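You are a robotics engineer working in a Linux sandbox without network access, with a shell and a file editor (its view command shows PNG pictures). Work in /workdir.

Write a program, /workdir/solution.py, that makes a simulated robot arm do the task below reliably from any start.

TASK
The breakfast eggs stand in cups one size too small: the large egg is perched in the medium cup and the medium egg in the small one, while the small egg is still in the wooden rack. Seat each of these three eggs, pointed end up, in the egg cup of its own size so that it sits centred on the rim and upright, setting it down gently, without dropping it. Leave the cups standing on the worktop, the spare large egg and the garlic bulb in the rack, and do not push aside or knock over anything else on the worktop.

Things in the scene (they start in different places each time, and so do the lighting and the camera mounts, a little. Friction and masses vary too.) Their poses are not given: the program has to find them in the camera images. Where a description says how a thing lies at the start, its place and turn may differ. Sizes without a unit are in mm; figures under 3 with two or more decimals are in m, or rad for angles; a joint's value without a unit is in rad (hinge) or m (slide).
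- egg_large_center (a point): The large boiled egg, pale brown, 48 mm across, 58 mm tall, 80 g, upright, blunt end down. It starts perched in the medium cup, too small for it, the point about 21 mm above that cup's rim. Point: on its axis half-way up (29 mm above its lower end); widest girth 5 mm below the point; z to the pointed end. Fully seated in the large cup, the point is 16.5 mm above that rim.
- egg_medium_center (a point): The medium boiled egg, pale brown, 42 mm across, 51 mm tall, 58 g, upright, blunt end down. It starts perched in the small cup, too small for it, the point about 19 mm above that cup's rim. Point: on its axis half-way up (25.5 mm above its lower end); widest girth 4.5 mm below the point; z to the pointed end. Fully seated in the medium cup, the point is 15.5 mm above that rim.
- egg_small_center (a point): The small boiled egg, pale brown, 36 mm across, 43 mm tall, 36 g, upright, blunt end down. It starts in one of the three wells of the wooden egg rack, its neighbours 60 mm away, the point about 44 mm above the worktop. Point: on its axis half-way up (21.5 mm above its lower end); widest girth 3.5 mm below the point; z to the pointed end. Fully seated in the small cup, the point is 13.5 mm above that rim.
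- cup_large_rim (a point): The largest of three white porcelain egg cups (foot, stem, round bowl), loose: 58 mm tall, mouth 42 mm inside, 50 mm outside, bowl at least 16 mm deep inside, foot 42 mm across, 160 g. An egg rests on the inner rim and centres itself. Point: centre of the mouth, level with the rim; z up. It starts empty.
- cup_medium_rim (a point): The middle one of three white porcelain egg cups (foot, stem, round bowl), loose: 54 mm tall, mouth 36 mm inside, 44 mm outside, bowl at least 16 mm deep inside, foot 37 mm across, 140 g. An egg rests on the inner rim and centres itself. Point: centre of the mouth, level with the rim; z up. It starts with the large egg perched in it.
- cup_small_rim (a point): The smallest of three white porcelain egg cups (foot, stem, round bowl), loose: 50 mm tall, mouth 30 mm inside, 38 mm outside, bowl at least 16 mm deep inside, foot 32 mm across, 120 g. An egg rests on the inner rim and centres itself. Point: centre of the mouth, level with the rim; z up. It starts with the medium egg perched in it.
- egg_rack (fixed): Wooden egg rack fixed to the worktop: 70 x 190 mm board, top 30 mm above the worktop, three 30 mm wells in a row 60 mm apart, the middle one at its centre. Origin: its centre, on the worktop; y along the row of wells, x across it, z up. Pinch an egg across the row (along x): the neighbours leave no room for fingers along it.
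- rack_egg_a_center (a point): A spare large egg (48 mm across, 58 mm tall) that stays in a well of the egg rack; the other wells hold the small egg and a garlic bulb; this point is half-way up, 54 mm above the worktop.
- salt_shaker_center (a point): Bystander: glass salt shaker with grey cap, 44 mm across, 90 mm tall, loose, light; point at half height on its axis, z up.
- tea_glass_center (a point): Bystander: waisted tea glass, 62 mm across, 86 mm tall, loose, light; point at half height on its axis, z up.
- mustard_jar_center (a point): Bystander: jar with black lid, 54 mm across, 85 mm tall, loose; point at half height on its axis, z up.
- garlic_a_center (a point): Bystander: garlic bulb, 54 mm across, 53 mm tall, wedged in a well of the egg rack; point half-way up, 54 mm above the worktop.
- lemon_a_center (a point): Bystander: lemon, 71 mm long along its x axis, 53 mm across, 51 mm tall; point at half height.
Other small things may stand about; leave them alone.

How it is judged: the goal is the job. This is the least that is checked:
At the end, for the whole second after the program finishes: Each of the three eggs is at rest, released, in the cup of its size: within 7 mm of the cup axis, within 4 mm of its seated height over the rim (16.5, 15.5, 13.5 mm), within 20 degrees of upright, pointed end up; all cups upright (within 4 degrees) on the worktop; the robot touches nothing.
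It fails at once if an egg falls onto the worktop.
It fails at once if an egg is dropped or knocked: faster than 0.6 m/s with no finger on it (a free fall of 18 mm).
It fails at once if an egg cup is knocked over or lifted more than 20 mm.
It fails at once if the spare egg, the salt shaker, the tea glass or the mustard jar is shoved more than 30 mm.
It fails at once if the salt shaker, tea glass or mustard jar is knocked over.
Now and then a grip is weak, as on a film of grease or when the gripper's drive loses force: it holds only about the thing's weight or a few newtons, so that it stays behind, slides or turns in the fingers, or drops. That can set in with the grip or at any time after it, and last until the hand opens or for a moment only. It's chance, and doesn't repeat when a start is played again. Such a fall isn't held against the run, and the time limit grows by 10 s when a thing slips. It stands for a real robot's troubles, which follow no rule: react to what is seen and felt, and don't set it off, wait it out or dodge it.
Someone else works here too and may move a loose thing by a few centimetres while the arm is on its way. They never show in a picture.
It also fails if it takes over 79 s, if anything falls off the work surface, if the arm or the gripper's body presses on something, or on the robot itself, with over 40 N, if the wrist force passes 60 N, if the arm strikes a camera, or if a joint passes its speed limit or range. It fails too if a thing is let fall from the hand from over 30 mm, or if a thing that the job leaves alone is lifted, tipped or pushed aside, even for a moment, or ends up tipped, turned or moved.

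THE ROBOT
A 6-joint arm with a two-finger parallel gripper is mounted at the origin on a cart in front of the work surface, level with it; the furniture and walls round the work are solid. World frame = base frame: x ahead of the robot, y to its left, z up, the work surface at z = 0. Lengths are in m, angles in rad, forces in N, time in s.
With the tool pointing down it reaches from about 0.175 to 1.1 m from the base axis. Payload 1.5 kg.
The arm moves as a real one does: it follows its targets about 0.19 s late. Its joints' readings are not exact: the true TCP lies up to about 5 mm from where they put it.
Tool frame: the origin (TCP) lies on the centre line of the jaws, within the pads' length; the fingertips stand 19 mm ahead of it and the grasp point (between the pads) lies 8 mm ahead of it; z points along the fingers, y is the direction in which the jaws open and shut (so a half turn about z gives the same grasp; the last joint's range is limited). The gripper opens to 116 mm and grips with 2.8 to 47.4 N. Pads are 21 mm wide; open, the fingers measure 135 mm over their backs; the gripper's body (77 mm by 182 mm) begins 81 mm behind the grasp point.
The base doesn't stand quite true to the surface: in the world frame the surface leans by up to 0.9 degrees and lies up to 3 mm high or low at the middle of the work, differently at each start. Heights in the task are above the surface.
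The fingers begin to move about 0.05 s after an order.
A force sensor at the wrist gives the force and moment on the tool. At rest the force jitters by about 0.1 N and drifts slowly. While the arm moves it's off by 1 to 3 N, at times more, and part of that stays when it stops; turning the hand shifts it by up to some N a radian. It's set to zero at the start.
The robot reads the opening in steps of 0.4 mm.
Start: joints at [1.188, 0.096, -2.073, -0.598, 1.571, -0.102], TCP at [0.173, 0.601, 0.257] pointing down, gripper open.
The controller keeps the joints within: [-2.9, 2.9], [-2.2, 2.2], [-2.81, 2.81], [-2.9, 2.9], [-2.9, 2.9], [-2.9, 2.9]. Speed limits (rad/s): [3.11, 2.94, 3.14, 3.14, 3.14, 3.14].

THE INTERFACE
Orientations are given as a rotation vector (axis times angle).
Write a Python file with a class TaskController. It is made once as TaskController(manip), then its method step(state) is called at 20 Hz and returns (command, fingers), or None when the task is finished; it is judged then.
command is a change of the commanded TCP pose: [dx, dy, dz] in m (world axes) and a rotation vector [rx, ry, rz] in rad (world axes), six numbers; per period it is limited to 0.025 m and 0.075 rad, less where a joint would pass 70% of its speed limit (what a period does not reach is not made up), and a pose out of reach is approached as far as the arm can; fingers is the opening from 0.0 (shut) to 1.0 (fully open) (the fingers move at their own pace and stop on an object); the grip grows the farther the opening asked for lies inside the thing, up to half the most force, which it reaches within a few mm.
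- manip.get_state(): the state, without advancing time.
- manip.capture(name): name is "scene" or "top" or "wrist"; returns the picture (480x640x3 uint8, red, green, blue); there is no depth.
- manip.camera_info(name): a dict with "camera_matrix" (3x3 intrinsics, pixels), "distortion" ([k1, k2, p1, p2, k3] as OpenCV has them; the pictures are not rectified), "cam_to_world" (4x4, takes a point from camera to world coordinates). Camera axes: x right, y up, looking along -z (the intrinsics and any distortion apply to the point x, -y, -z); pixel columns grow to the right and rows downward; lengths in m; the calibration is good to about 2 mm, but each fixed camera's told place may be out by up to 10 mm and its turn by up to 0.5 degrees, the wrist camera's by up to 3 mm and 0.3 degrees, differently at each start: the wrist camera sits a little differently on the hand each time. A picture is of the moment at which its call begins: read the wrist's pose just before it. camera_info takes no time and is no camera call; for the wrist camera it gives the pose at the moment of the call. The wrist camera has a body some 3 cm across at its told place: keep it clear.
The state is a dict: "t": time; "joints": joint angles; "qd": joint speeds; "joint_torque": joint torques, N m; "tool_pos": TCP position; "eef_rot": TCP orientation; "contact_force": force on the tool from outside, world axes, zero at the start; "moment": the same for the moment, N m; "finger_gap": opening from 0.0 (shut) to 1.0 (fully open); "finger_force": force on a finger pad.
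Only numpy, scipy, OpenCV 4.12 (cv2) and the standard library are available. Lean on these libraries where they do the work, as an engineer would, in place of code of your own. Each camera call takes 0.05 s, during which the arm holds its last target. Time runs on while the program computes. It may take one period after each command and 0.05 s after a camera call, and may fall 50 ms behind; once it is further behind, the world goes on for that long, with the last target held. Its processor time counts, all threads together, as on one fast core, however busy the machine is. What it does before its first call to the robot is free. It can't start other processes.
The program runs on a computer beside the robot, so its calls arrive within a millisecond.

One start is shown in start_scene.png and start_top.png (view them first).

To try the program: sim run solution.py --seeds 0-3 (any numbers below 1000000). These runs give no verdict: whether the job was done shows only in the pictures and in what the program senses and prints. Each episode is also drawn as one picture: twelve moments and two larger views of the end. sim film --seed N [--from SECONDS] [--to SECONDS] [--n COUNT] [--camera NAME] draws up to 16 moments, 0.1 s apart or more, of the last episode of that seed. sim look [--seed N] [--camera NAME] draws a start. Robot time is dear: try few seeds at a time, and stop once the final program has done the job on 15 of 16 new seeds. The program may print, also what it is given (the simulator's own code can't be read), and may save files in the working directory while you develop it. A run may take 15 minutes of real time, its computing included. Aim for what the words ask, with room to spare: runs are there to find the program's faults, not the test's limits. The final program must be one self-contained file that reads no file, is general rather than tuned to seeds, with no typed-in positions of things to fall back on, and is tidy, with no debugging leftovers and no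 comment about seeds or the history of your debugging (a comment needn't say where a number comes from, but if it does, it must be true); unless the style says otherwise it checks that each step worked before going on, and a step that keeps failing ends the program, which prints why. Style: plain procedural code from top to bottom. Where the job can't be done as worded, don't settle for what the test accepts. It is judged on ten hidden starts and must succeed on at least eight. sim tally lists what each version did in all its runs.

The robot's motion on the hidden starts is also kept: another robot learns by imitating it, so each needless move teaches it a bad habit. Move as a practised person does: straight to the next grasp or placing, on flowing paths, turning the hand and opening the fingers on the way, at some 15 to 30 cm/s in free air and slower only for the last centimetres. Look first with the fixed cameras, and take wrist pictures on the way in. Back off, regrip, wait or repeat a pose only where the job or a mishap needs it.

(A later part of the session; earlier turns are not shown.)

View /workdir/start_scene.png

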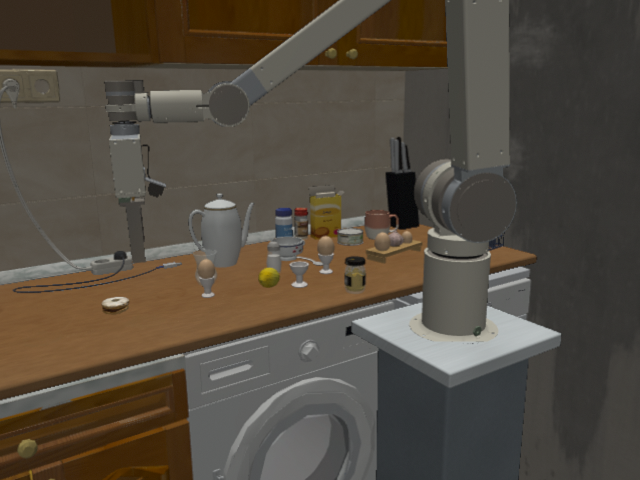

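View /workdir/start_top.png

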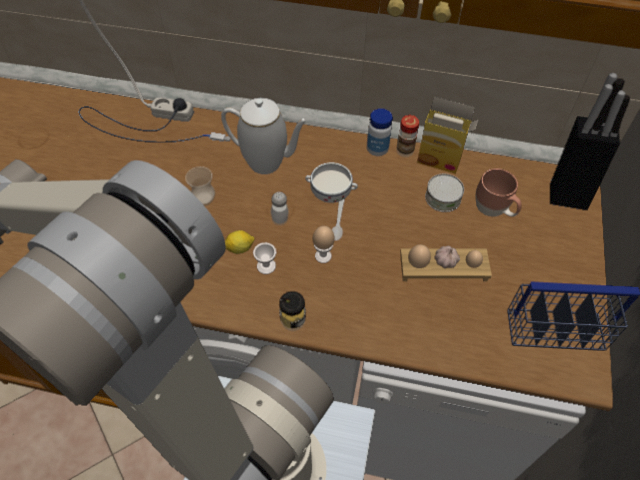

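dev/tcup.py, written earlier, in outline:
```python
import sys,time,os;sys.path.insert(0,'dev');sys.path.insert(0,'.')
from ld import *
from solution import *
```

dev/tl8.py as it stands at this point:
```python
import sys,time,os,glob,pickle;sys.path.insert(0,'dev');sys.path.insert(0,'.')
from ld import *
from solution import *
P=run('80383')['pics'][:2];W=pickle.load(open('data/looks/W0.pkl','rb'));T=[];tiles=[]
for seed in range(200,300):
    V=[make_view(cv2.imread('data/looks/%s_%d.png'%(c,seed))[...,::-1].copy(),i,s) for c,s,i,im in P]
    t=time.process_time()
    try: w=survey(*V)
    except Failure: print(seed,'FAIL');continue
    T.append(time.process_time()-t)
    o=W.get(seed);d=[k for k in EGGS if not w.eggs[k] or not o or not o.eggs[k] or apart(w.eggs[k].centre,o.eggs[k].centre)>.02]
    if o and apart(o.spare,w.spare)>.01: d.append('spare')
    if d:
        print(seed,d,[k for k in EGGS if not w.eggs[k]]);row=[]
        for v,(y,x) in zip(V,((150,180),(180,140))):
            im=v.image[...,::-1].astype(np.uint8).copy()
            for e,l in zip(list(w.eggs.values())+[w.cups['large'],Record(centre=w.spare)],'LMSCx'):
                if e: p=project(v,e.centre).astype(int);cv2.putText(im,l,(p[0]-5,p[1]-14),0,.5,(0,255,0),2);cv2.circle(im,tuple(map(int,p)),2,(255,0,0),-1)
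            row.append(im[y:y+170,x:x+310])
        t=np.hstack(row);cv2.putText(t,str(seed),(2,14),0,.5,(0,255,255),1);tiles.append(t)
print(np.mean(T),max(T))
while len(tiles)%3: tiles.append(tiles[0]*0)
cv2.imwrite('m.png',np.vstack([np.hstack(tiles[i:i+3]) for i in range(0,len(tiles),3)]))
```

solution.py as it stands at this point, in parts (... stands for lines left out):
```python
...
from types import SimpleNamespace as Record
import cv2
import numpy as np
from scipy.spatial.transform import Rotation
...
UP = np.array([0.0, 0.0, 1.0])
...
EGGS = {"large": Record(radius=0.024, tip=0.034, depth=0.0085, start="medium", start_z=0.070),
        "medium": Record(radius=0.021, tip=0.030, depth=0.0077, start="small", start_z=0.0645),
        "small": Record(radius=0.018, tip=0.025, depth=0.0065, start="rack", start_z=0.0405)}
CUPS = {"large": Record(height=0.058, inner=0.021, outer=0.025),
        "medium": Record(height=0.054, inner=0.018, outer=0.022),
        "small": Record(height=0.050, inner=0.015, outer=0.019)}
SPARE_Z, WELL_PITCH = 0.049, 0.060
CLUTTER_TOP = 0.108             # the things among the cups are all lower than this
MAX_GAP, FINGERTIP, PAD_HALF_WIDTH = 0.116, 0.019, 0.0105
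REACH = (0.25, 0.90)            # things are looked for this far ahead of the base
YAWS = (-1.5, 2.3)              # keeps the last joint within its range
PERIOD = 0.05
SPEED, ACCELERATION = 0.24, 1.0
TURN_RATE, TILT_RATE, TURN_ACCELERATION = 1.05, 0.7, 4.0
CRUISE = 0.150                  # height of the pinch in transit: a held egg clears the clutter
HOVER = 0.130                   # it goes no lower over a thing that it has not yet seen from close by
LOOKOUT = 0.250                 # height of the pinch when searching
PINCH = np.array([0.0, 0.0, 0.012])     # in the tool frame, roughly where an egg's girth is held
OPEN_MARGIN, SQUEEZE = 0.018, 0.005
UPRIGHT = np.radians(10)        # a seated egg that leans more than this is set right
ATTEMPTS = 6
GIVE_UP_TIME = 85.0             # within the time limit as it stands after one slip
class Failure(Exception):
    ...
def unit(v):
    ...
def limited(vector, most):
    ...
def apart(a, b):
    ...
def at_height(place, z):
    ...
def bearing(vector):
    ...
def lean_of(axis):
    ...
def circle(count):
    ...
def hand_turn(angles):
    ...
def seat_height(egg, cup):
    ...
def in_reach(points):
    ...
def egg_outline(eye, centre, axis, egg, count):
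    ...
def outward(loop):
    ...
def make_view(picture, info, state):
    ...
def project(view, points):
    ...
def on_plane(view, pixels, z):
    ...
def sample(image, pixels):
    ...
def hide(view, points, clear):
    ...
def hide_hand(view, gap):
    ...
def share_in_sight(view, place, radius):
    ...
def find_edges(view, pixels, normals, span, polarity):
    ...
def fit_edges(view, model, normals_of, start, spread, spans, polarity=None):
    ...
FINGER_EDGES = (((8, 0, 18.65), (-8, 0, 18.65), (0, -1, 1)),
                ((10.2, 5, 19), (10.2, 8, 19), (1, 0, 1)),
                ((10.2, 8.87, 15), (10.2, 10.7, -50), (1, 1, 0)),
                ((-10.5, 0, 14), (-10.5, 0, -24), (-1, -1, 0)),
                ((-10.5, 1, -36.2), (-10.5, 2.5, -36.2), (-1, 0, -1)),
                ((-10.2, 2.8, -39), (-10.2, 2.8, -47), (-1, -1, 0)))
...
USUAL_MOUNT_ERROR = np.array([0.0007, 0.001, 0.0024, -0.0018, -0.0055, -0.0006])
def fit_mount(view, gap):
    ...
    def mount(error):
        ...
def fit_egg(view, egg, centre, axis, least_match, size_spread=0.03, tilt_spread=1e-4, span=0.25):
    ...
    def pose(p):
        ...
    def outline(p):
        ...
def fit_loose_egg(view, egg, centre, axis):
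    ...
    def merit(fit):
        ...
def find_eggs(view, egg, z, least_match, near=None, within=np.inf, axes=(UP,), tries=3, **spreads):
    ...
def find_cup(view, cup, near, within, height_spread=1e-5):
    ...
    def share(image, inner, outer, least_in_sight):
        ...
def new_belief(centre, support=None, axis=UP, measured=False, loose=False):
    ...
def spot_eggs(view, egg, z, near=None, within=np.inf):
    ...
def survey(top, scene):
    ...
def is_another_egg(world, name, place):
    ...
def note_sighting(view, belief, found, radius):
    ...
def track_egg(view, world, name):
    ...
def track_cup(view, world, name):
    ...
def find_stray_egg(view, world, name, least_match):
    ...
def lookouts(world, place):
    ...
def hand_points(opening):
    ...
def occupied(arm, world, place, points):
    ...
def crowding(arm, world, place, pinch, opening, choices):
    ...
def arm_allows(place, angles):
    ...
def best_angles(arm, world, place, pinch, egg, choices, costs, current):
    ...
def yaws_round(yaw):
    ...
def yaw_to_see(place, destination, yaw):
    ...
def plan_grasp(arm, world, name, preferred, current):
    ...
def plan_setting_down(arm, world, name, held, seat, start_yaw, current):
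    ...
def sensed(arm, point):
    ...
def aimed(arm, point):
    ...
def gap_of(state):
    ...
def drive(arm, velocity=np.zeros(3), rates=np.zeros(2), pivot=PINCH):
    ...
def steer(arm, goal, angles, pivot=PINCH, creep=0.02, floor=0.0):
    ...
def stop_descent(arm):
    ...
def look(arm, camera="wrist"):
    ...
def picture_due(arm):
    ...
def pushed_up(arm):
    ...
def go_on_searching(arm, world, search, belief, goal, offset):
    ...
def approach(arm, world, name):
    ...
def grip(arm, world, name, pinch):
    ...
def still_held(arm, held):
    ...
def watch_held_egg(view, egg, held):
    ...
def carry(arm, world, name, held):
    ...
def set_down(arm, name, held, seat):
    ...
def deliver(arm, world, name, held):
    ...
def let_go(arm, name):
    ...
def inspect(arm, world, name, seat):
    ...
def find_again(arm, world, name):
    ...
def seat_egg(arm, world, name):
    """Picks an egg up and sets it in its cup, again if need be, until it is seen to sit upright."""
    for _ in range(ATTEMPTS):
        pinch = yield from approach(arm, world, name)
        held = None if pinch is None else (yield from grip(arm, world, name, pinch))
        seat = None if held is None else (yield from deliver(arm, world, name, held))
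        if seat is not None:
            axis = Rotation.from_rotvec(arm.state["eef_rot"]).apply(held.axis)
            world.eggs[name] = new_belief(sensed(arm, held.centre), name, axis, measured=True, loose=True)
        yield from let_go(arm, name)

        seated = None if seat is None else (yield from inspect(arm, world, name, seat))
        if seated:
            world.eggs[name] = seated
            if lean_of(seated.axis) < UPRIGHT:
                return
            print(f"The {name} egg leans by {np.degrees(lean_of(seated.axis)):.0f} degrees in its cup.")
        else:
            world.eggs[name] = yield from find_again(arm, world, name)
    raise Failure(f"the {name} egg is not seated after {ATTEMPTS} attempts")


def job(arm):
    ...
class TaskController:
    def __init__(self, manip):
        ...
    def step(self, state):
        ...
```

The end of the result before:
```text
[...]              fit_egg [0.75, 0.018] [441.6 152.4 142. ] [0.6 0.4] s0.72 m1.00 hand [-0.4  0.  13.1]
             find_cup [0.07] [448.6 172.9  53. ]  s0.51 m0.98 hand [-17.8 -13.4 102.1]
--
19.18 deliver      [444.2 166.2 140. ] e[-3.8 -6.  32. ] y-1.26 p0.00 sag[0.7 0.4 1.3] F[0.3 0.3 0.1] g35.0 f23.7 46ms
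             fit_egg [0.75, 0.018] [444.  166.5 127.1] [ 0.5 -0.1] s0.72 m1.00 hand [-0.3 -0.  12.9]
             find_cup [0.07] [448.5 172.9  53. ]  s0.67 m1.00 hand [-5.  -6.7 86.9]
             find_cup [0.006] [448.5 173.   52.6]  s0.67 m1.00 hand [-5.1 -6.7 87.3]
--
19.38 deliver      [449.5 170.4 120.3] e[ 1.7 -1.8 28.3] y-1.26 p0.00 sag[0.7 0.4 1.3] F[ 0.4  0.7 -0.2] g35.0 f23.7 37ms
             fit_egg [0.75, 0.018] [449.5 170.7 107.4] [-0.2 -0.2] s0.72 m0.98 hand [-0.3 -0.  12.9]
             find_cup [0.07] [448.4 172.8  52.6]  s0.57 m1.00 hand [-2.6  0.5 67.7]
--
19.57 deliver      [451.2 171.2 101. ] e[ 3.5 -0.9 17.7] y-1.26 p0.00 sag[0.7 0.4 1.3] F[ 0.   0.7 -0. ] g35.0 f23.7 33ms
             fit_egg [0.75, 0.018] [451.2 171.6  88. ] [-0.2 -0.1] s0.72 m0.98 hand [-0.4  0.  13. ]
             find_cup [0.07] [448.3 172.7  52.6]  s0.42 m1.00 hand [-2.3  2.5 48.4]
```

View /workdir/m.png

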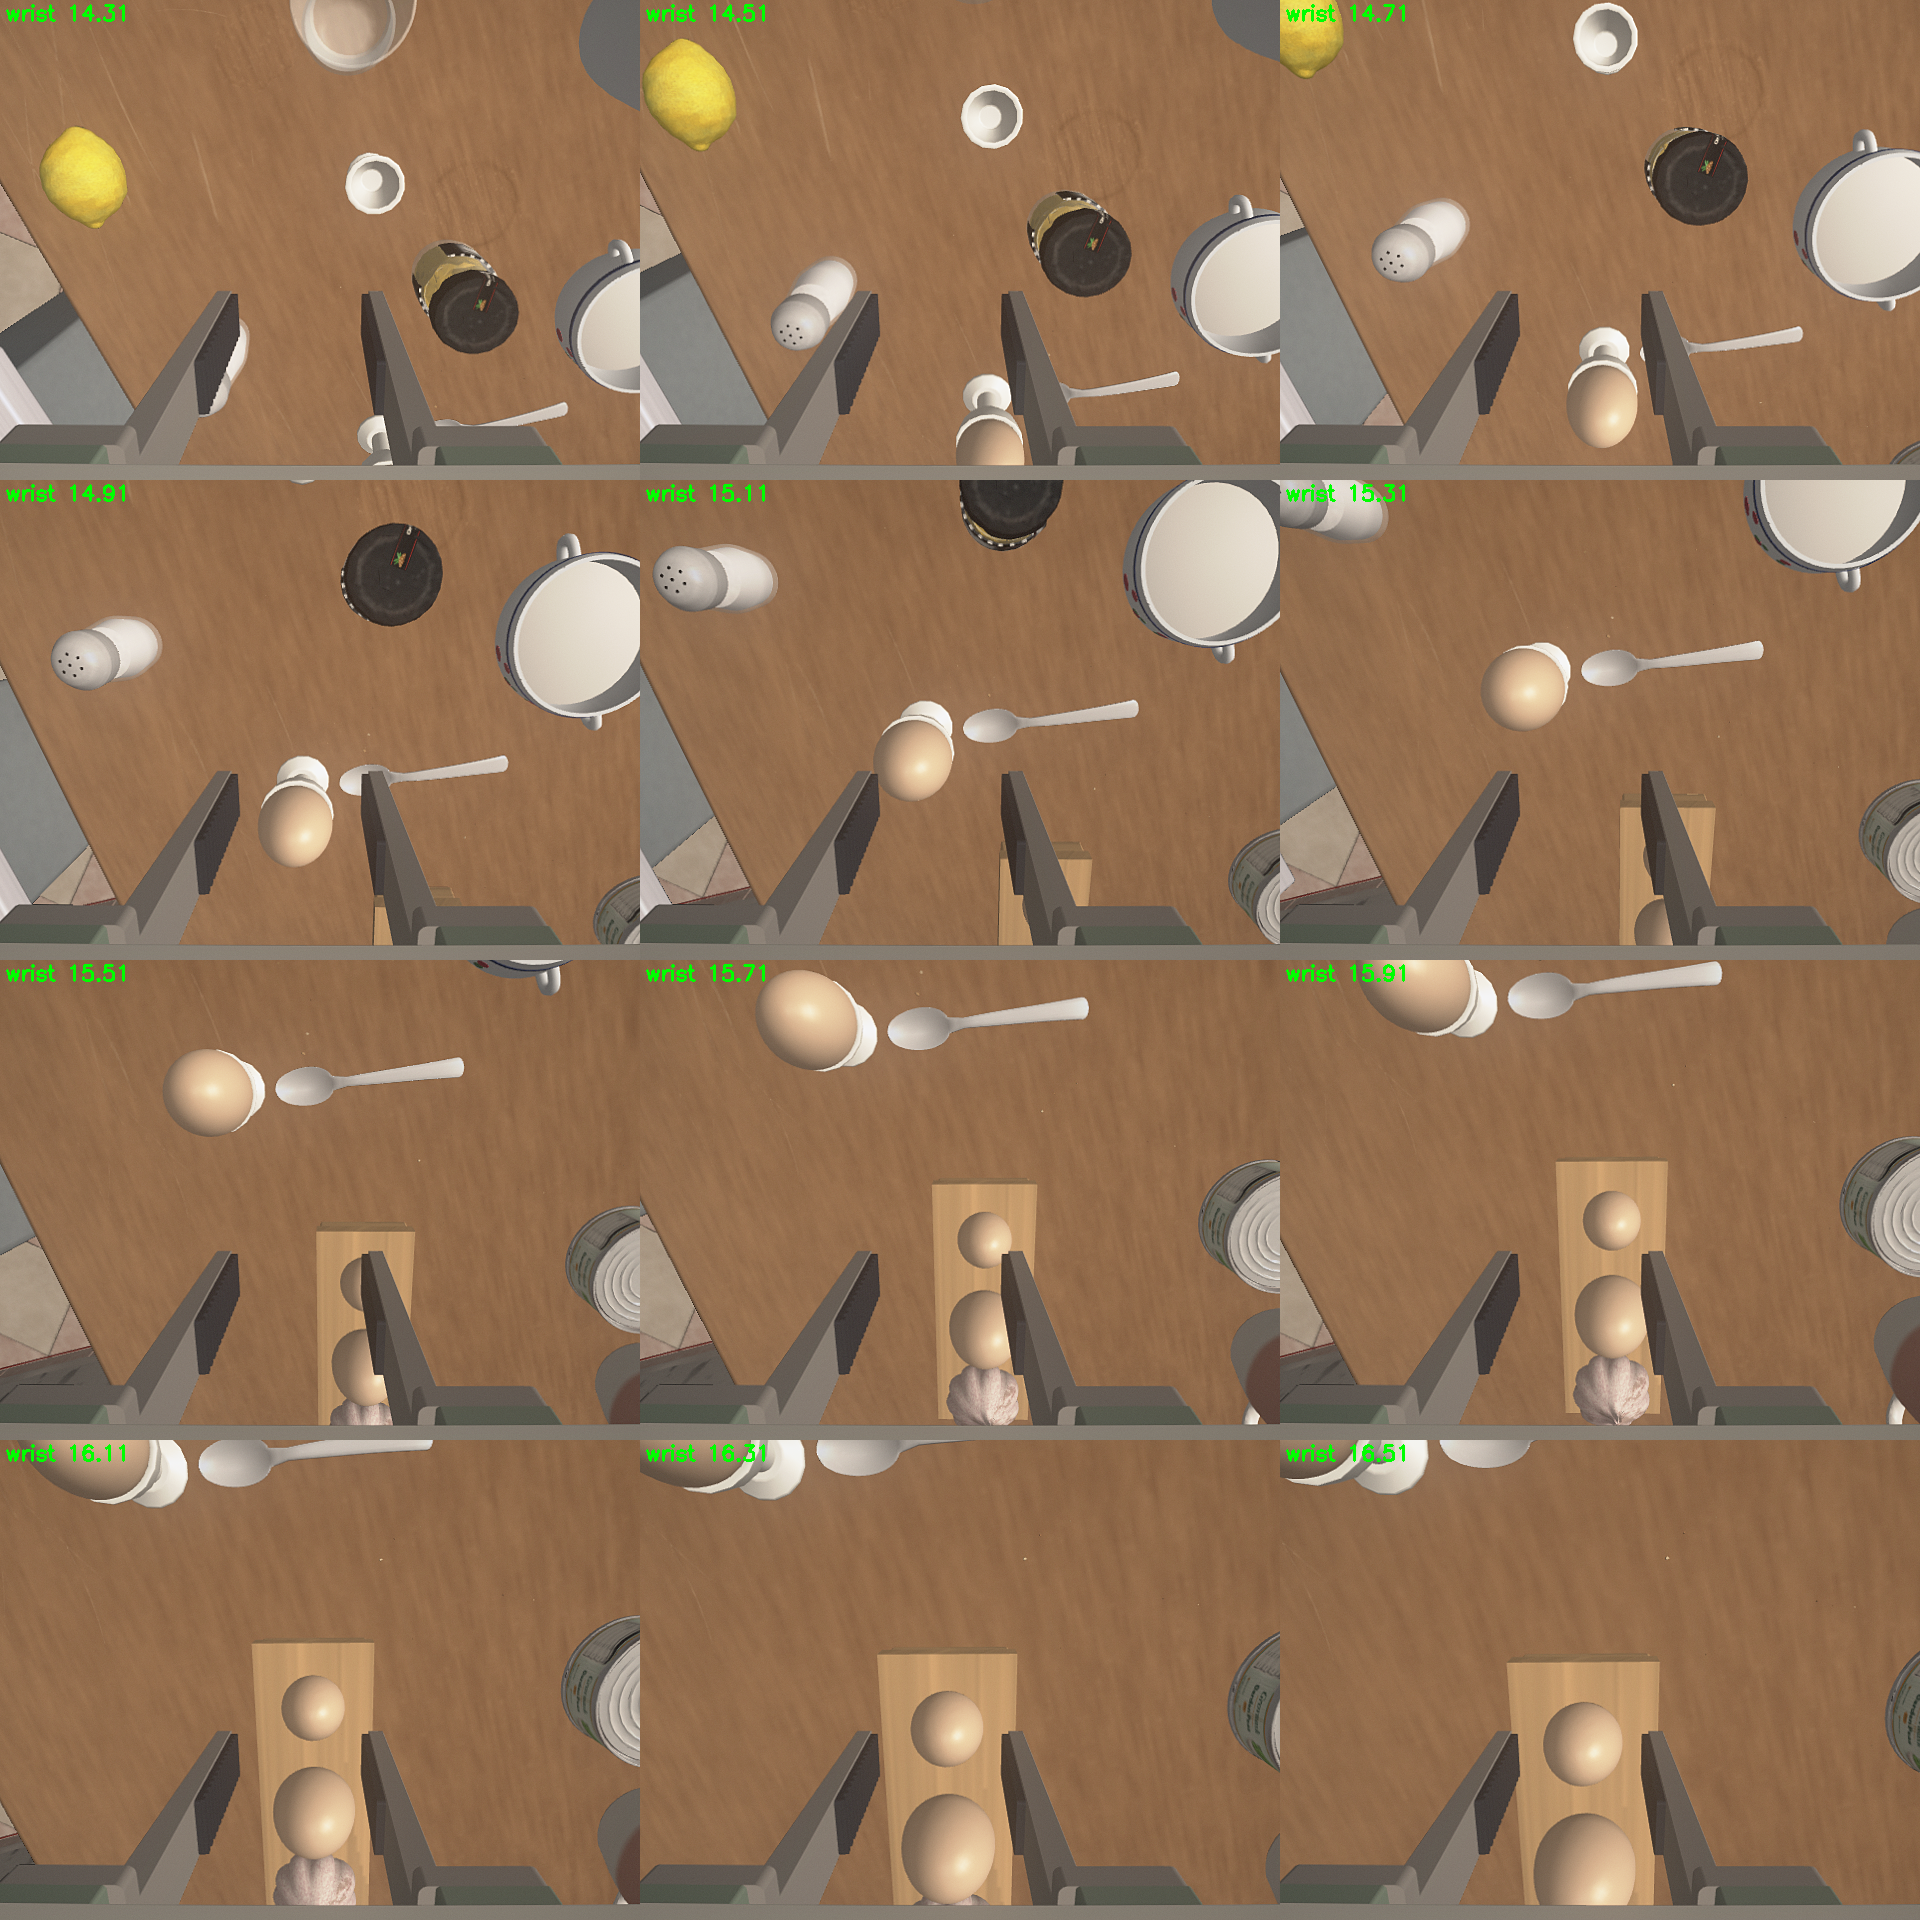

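```bash
cd /workdir && cat > dev/t11.py <<'E'
import sys;sys.path.insert(0,'dev');sys.path.insert(0,'.')
from tcup import *
out=[]
for key in ('79500','80798'):
  L=run(key);V=[v for c,s,v in views(L['pics'][:3])]
  for v in V[:2]:
    im=cv2.resize(v.image[...,::-1].astype(np.uint8),None,fx=3,fy=3)
    for x in np.arange(.5,.86,.05):
        for y in np.arange(0,.51,.05):
            p=(project(v,np.array([x,y,0]))*3+1).astype(int);cv2.circle(im,tuple(map(int,p)),2,(0,255,0) if abs(x-.7)>.01 and abs(y-.25)>.01 else (0,0,255),-1)
    for z in np.arange(0,.26,.05):
        p=(project(v,np.array([.75,.25,z]))*3+1).astype(int);cv2.circle(im,tuple(map(int,p)),3,(255,0,0),-1)
    out.append(im[250:850,450:1250] if v is V[0] else im[400:1000,400:1200])
cv2.imwrite('m.png',np.vstack([np.hstack(out[:2]),np.hstack(out[2:])]))
E
python3 dev/t11.py
```

View /workdir/m.png

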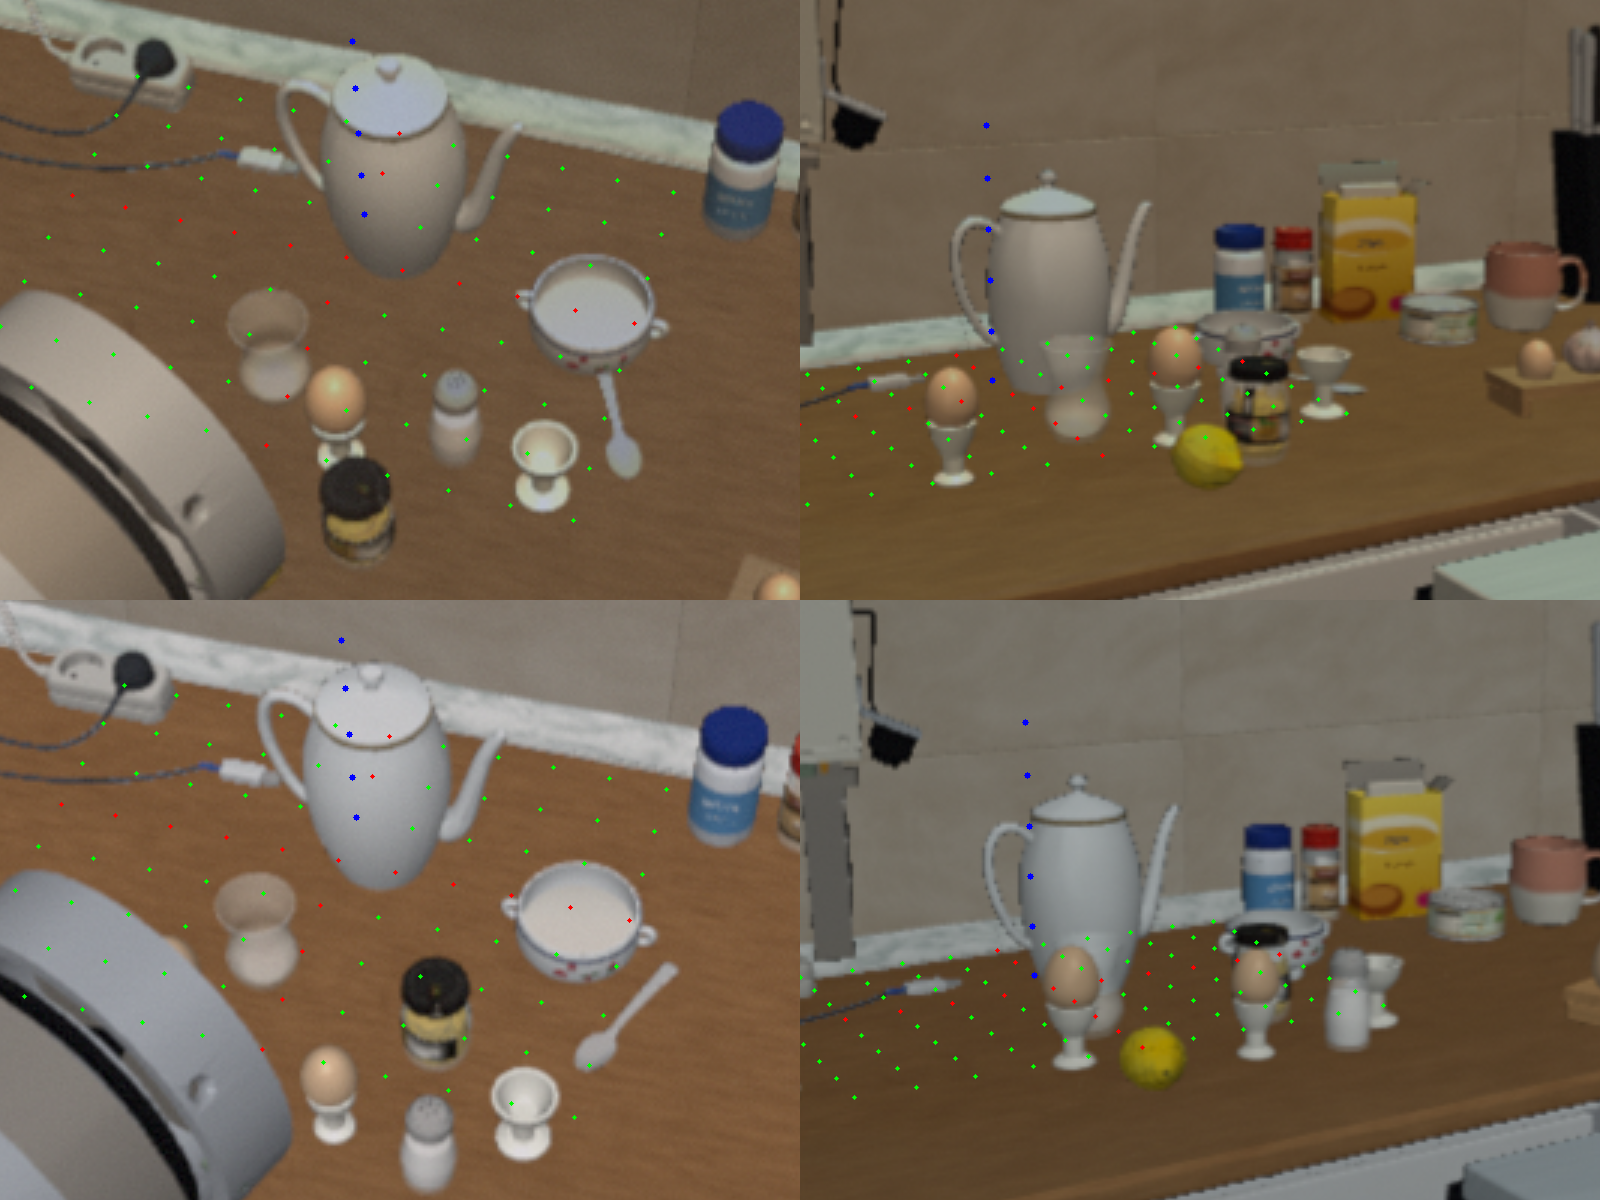

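```bash
cd /workdir && python3 - <<'E'
s=open('solution.py').read()
def rep(a,b):
    global s
    assert s.count(a)==1,a
    s=s.replace(a,b)
rep('''            if lean_of(seated.axis) < UPRIGHT:
                return
            print(f"The {name} egg leans by {np.degrees(lean_of(seated.axis)):.0f} degrees in its cup.")
''','''            print(f"The {name} egg is in its cup, {1000 * np.linalg.norm(seated.centre - seat):.1f} mm from its seat "
                  f"and leaning by {np.degrees(lean_of(seated.axis)):.0f} degrees.")
            if lean_of(seated.axis) < UPRIGHT:
                return
''')
open('solution.py','w').write(s)
E
awk 'length>120' solution.py; python3 -m pyflakes solution.py 2>&1 | head; sed -n 118,135p solution.py; sed -n 255,292p solution.py; sed -n 380,445p solution.py
```

```text
# ---------------------------------------------------------------- pictures

def make_view(picture, info, state):
    """A picture with its camera model, the hand's pose, and masks of worktop and eggshell colour."""
    red, green, blue = cv2.split(cv2.log(cv2.GaussianBlur(picture.astype(np.float32), (0, 0), 0.8) + 2))
    warmth = red - blue
    brown = cv2.absdiff(red - green, 0.42 * warmth) < 0.09
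    wood = (brown & (warmth > 0.5) & (warmth < 0.9))[::6, ::6]
    tint = warmth - (float(np.median(warmth[::6, ::6][wood])) if wood.any() else 0.7)       # zero on the worktop
    pallor = blue - (float(np.median(blue[::6, ::6][wood])) if wood.any() else 0.0)         # likewise
    shell = brown & (tint > -0.48) & (pallor > -0.35) & ((tint < -0.07) | (pallor > 0.25))
    return Record(image=picture.astype(np.float32), tint=tint, clear=np.ones(tint.shape, np.uint8),
                  worktop=cv2.erode((brown & (np.abs(tint) < 0.09)).astype(np.uint8), np.ones((5, 5))),
                  shell=shell.astype(np.uint8), on_hand=False,
                  focal=np.diag(info["camera_matrix"])[:2], centre=info["camera_matrix"][:2, 2],
                  k1=info["distortion"][0], origin=info["cam_to_world"][:3, 3],
                  axes=info["cam_to_world"][:3, :3] * [1, -1, -1],
                  hand=state["tool_pos"], turn=Rotation.from_rotvec(state["eef_rot"]).as_matrix())
    return mount(error), np.mean(misses < 0.8)


def fit_egg(view, egg, centre, axis, least_match, size_spread=0.03, tilt_spread=1e-4, span=0.25):
    """Refines an egg's pose from its silhouette; None unless the thing there looks like an egg."""
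    distance = np.linalg.norm(centre - view.origin)
    sight, tilts = np.linalg.svd((centre - view.origin)[None])[2], np.linalg.svd(axis[None])[2][1:]

    def pose(p):
        return centre + p[:3] @ sight, unit(axis + p[3:] @ tilts)

    def outline(p):
        return project(view, egg_outline(view.origin, *pose(p), egg, 64))

    size = egg.radius * view.focal[0] / distance
    spread = np.array([size_spread * distance, 0.015, 0.015, tilt_spread, tilt_spread])
    spans = (max(span * size, 3), max(0.4 * span * size, 2), 1.5)
    best, seen, misses = fit_edges(view, outline, outward, np.zeros(5), spread, spans)
    loop, match = outline(best), np.mean(misses < 0.8)
    rings = loop.mean(axis=0) + np.array([0.15, 0.4, 0.65, 0.88])[:, None, None] * (loop - loop.mean(axis=0))
    clear = sample(view.clear, rings) > 0
    if seen < 0.5 or match < least_match or not clear[1:].any(axis=1).all():
        return None

    # An egg is smooth, unlike garlic. Seen from above it darkens to the edge, unlike a glass.
    light = np.log(sample(view.image, rings)[..., 0] + 2)
    rough = np.median(np.abs(light[2] - (np.roll(light[2], 3) + np.roll(light[2], -3)) / 2)[clear[2]])
    dome = np.median(light[:2][clear[:2]]) - np.percentile(light[3][clear[3]], 35)
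    shell = sample(view.shell, rings)[:3][clear[:3]].mean()
    if rough > 0.024 or dome < (max(0.14, 25 * rough) if view.on_hand else 0.04) or shell < 0.6:
        return None
    return Record(centre=pose(best)[0], axis=pose(best)[1], seen=seen, match=match, shell=shell,
                  closeness=np.mean(np.exp(-(misses / 0.5) ** 2)))


def fit_loose_egg(view, egg, centre, axis):
    """Refines the pose of an egg that may have turned.

    support: the cup or rack an egg is in; measured: by the wrist camera; loose: it may have turned;
    checked: it has just been seen from close by; misses: pictures in a row that should have shown it."""
    return Record(centre=centre, support=support, axis=axis, measured=measured, loose=loose, checked=False, misses=0)


def spot_eggs(view, egg, z, near=None, within=np.inf):
    """Eggs in a fixed camera's picture, each taken to be at height z: place, radius, and if in a cup."""
    spotted = []
    for found in find_eggs(view, egg, z, 0.55, near, within, tries=14 if near is None else 6, size_spread=0.1):
        centre = on_plane(view, project(view, found.centre), z)
        radius = egg.radius * np.linalg.norm(centre - view.origin) / np.linalg.norm(found.centre - view.origin)
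        under = centre - np.linspace(0.026, 0.061, 8)[:, None, None] * UP + 0.003 * circle(6)
        own_tint = np.percentile(sample(view.tint, project(view, centre + 0.013 * circle(12))), 70)
        in_cup = np.mean(sample(view.tint, project(view, under)) < own_tint - 0.24) > 0.3
        if found.shell > 0.75 and all(apart(centre, e.centre) > 0.035 for e in spotted):
            spotted.append(Record(centre=centre, radius=radius, in_cup=in_cup, match=found.match))
    return spotted


def survey(top, scene):
    """First guesses, from the fixed cameras, of the eggs, the rack's row and the empty cup."""
    world = Record(eggs=dict.fromkeys(EGGS), cups=dict.fromkeys(CUPS))
    perched = Record(radius=0.0225, tip=0.032)          # between the large and the medium egg
    from_top, from_side = spot_eggs(top, perched, 0.067), spot_eggs(scene, perched, 0.067)
    unnamed = ["large", "medium"]
    for spotted in (from_top, from_side):       # the scene camera adds what the arm hides from the top camera
        in_cups = [e for e in spotted if e.in_cup]
        for known in filter(None, world.eggs.values()):
            offsets = [np.linalg.norm(project(scene, e.centre) - project(scene, known.centre)) for e in in_cups]
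            if offsets and min(offsets) < 30:
                del in_cups[np.argmin(offsets)]
        in_cups = sorted(in_cups[:len(unnamed)], key=lambda e: -e.radius)
        for e in in_cups:
            is_medium = len(in_cups) < len(unnamed) and e.radius < 0.022
            name = unnamed.pop(int(is_medium))
            world.eggs[name] = new_belief(at_height(e.centre, EGGS[name].start_z), EGGS[name].start)

    pairs = []
    for spare in [e for e in from_top if not e.in_cup and e.match > 0.6 and e.radius > 0.021]:
        spare_centre = on_plane(top, project(top, spare.centre), SPARE_Z)
        for small in spot_eggs(top, EGGS["small"], EGGS["small"].start_z, spare_centre, 2.2 * WELL_PITCH):
            wells = apart(spare_centre, small.centre) / WELL_PITCH
            if not small.in_cup and min(abs(wells - 1), abs(wells - 2)) < 0.15:
                sizes = abs(small.radius - EGGS["small"].radius) + abs(spare.radius - EGGS["large"].radius)
                pairs.append((small.match + spare.match - 100 * sizes, small.centre, spare_centre))
    if not pairs:
        raise Failure("the eggs in the rack are not to be seen")
    _, world.well, world.spare = max(pairs, key=lambda pair: pair[0])
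    world.row = bearing(world.spare - world.well)
    world.eggs["small"] = new_belief(world.well, "rack")

    cup = find_cup(top, CUPS["large"], on_plane(top, top.centre, CUPS["large"].height), 0.4)
    if cup and cup.match > 0.7 and not any(e and apart(e.centre, cup.centre) < 0.05 for e in world.eggs.values()):
        world.cups["large"] = new_belief(cup.centre)
    return world


def is_another_egg(world, name, place):
    others = [e.centre for other, e in world.eggs.items() if other != name and e and e.measured]
    return any(apart(place, other) < 0.035 for other in others + [world.spare])


def note_sighting(view, belief, found, radius):
    """Updates a belief from a wrist picture in which the thing was found, or should have been."""
    if found:
        belief.centre, belief.measured, belief.misses = found.centre, True, 0
```

```bash
cd /workdir && python3 - <<'E'
s=open('solution.py').read()
a=s[s.index("def survey(top, scene):"):s.index("def note_sighting")]
b='''def name_perched_eggs(scene, from_top, from_side):
    """Beliefs of the large and the medium egg. The scene camera adds what the arm hides from the top camera."""
    eggs, unnamed = {}, ["large", "medium"]
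    for spotted in (from_top, from_side):
        in_cups = [e for e in spotted if e.in_cup]
        for known in eggs.values():
            offsets = [np.linalg.norm(project(scene, e.centre) - project(scene, known.centre)) for e in in_cups]
            if offsets and min(offsets) < 30:
                del in_cups[np.argmin(offsets)]
        in_cups = sorted(in_cups[:len(unnamed)], key=lambda e: -e.radius)
        for e in in_cups:
            is_medium = len(in_cups) < len(unnamed) and e.radius < 0.022
            name = unnamed.pop(int(is_medium))
            eggs[name] = new_belief(at_height(e.centre, EGGS[name].start_z), EGGS[name].start)
    return eggs


def find_rack_eggs(top, from_top):
    """The places of the small and the spare egg: a pair of those sizes, one or two wells apart."""
    pairs = []
    for spare in [e for e in from_top if not e.in_cup and e.match > 0.6 and e.radius > 0.021]:
        spare_centre = on_plane(top, project(top, spare.centre), SPARE_Z)
        for small in spot_eggs(top, EGGS["small"], EGGS["small"].start_z, spare_centre, 2.2 * WELL_PITCH):
            wells = apart(spare_centre, small.centre) / WELL_PITCH
            if not small.in_cup and min(abs(wells - 1), abs(wells - 2)) < 0.15:
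                sizes = abs(small.radius - EGGS["small"].radius) + abs(spare.radius - EGGS["large"].radius)
                pairs.append((small.match + spare.match - 100 * sizes, small.centre, spare_centre))
    if not pairs:
        raise Failure("the eggs in the rack are not to be seen")
    return max(pairs, key=lambda pair: pair[0])[1:]


def survey(top, scene):
    """First guesses, from the fixed cameras, of the eggs, the rack's row and the empty cup."""
    perched, z = Record(radius=0.0225, tip=0.032), 0.067        # between the large and the medium egg
    from_top, from_side = spot_eggs(top, perched, z), spot_eggs(scene, perched, z)
    well, spare = find_rack_eggs(top, from_top)
    world = Record(eggs=dict.fromkeys(EGGS), cups=dict.fromkeys(CUPS),
                   well=well, spare=spare, row=bearing(spare - well))
    world.eggs.update(name_perched_eggs(scene, from_top, from_side), small=new_belief(well, "rack"))
    cup = find_cup(top, CUPS["large"], on_plane(top, top.centre, CUPS["large"].height), 0.4)
    if cup and cup.match > 0.7 and not any(e and apart(e.centre, cup.centre) < 0.05 for e in world.eggs.values()):
        world.cups["large"] = new_belief(cup.centre)
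    return world


def is_another_egg(world, name, place):
    others = [e.centre for other, e in world.eggs.items() if other != name and e and e.measured]
    if name != "small":         # its size alone tells the small egg from the spare one
        others.append(world.spare)
    return any(apart(place, other) < 0.035 for other in others)


'''
s=s.replace(a,b)
s=s.replace("axis=pose(best)[1], seen=seen, match=match","axis=pose(best)[1], match=match")
open('solution.py','w').write(s)
E
sed -i "s/r\['seen'\]/r.get('seen',0)/g" dev/show.py
python3 dev/tl8.py | tr '\n' ' '; echo; sim run solution.py --seeds 1000-1003
```

```text
206 ['spare'] [] 209 ['large'] [] 213 ['medium'] ['medium'] 219 ['medium'] [] 224 ['large', 'medium', 'small'] [] 226 ['large', 'medium', 'small'] [] 232 ['large'] [] 234 ['large'] [] 242 ['medium'] [] 247 ['large', 'medium'] [] 254 ['medium'] [] 257 ['large', 'medium', 'small'] [] 265 ['large'] [] 271 ['medium'] [] 274 ['medium'] [] 275 ['medium'] [] 281 ['large'] [] 285 ['large'] [] 293 ['medium'] [] 295 ['medium'] [] 296 ['medium'] [] 0.3012141504300002 1.0243504270000017 
seed 1000: ran (22.27 s, 0.33 s of it while the program computed)
  peaks (forces smoothed over 0.04 s; joint_speed as a share of its limit): {'wrist_N': 3.65, 'joint_speed': 0.33}; upsets: ['cup_large was moved 30 mm at 2.4 s']
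  printed:
    The large egg is in its cup, 0.5 mm from its seat and leaning by 2 degrees.
    The medium egg is in its cup, 1.4 mm from its seat and leaning by 2 degrees.
    The small egg is in its cup, 0.9 mm from its seat and leaning by 2 degrees.
    All three eggs are seated.
seed 1001: ran (21.33 s, 0.23 s of it while the program computed)
  peaks (forces smoothed over 0.04 s; joint_speed as a share of its limit): {'wrist_N': 3.36, 'joint_speed': 0.23}; upsets: ['cup_large was moved 31 mm at 2.7 s']
  printed:
    The large egg is in its cup, 0.5 mm from its seat and leaning by 1 degrees.
    The medium egg is in its cup, 0.7 mm from its seat and leaning by 1 degrees.
    The small egg is in its cup, 2.1 mm from its seat and leaning by 2 degrees.
    All three eggs are seated.
seed 1002: ran (22.63 s, 0.23 s of it while the program computed)
  peaks (forces smoothed over 0.04 s; joint_speed as a share of its limit): {'wrist_N': 3.01, 'joint_speed': 0.49}
  printed:
    The large egg is in its cup, 2.5 mm from its seat and leaning by 1 degrees.
    The medium egg is in its cup, 2.2 mm from its seat and leaning by 1 degrees.
    The small egg is in its cup, 3.5 mm from its seat and leaning by 3 degrees.
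    All three eggs are seated.
seed 1003: ran (20.57 s, 0.22 s of it while the program computed)
  peaks (forces smoothed over 0.04 s; joint_speed as a share of its limit): {'wrist_N': 3.07, 'joint_speed': 0.37}; upsets: ['cup_large was moved 34 mm at 1.8 s']
  printed:
    The large egg is in its cup, 0.8 mm from its seat and leaning by 1 degrees.
    The medium egg is in its cup, 0.7 mm from its seat and leaning by 1 degrees.
    The small egg is in its cup, 1.9 mm from its seat and leaning by 3 degrees.
    All three eggs are seated.
seed 1000 drawn, picture: /workdir/pics/film_40_1000.png
seed 1001 drawn, picture: /workdir/pics/film_40_1001.png
seed 1002 drawn, picture: /workdir/pics/film_40_1002.png
seed 1003 drawn, picture: /workdir/pics/film_40_1003.png
4 run
```

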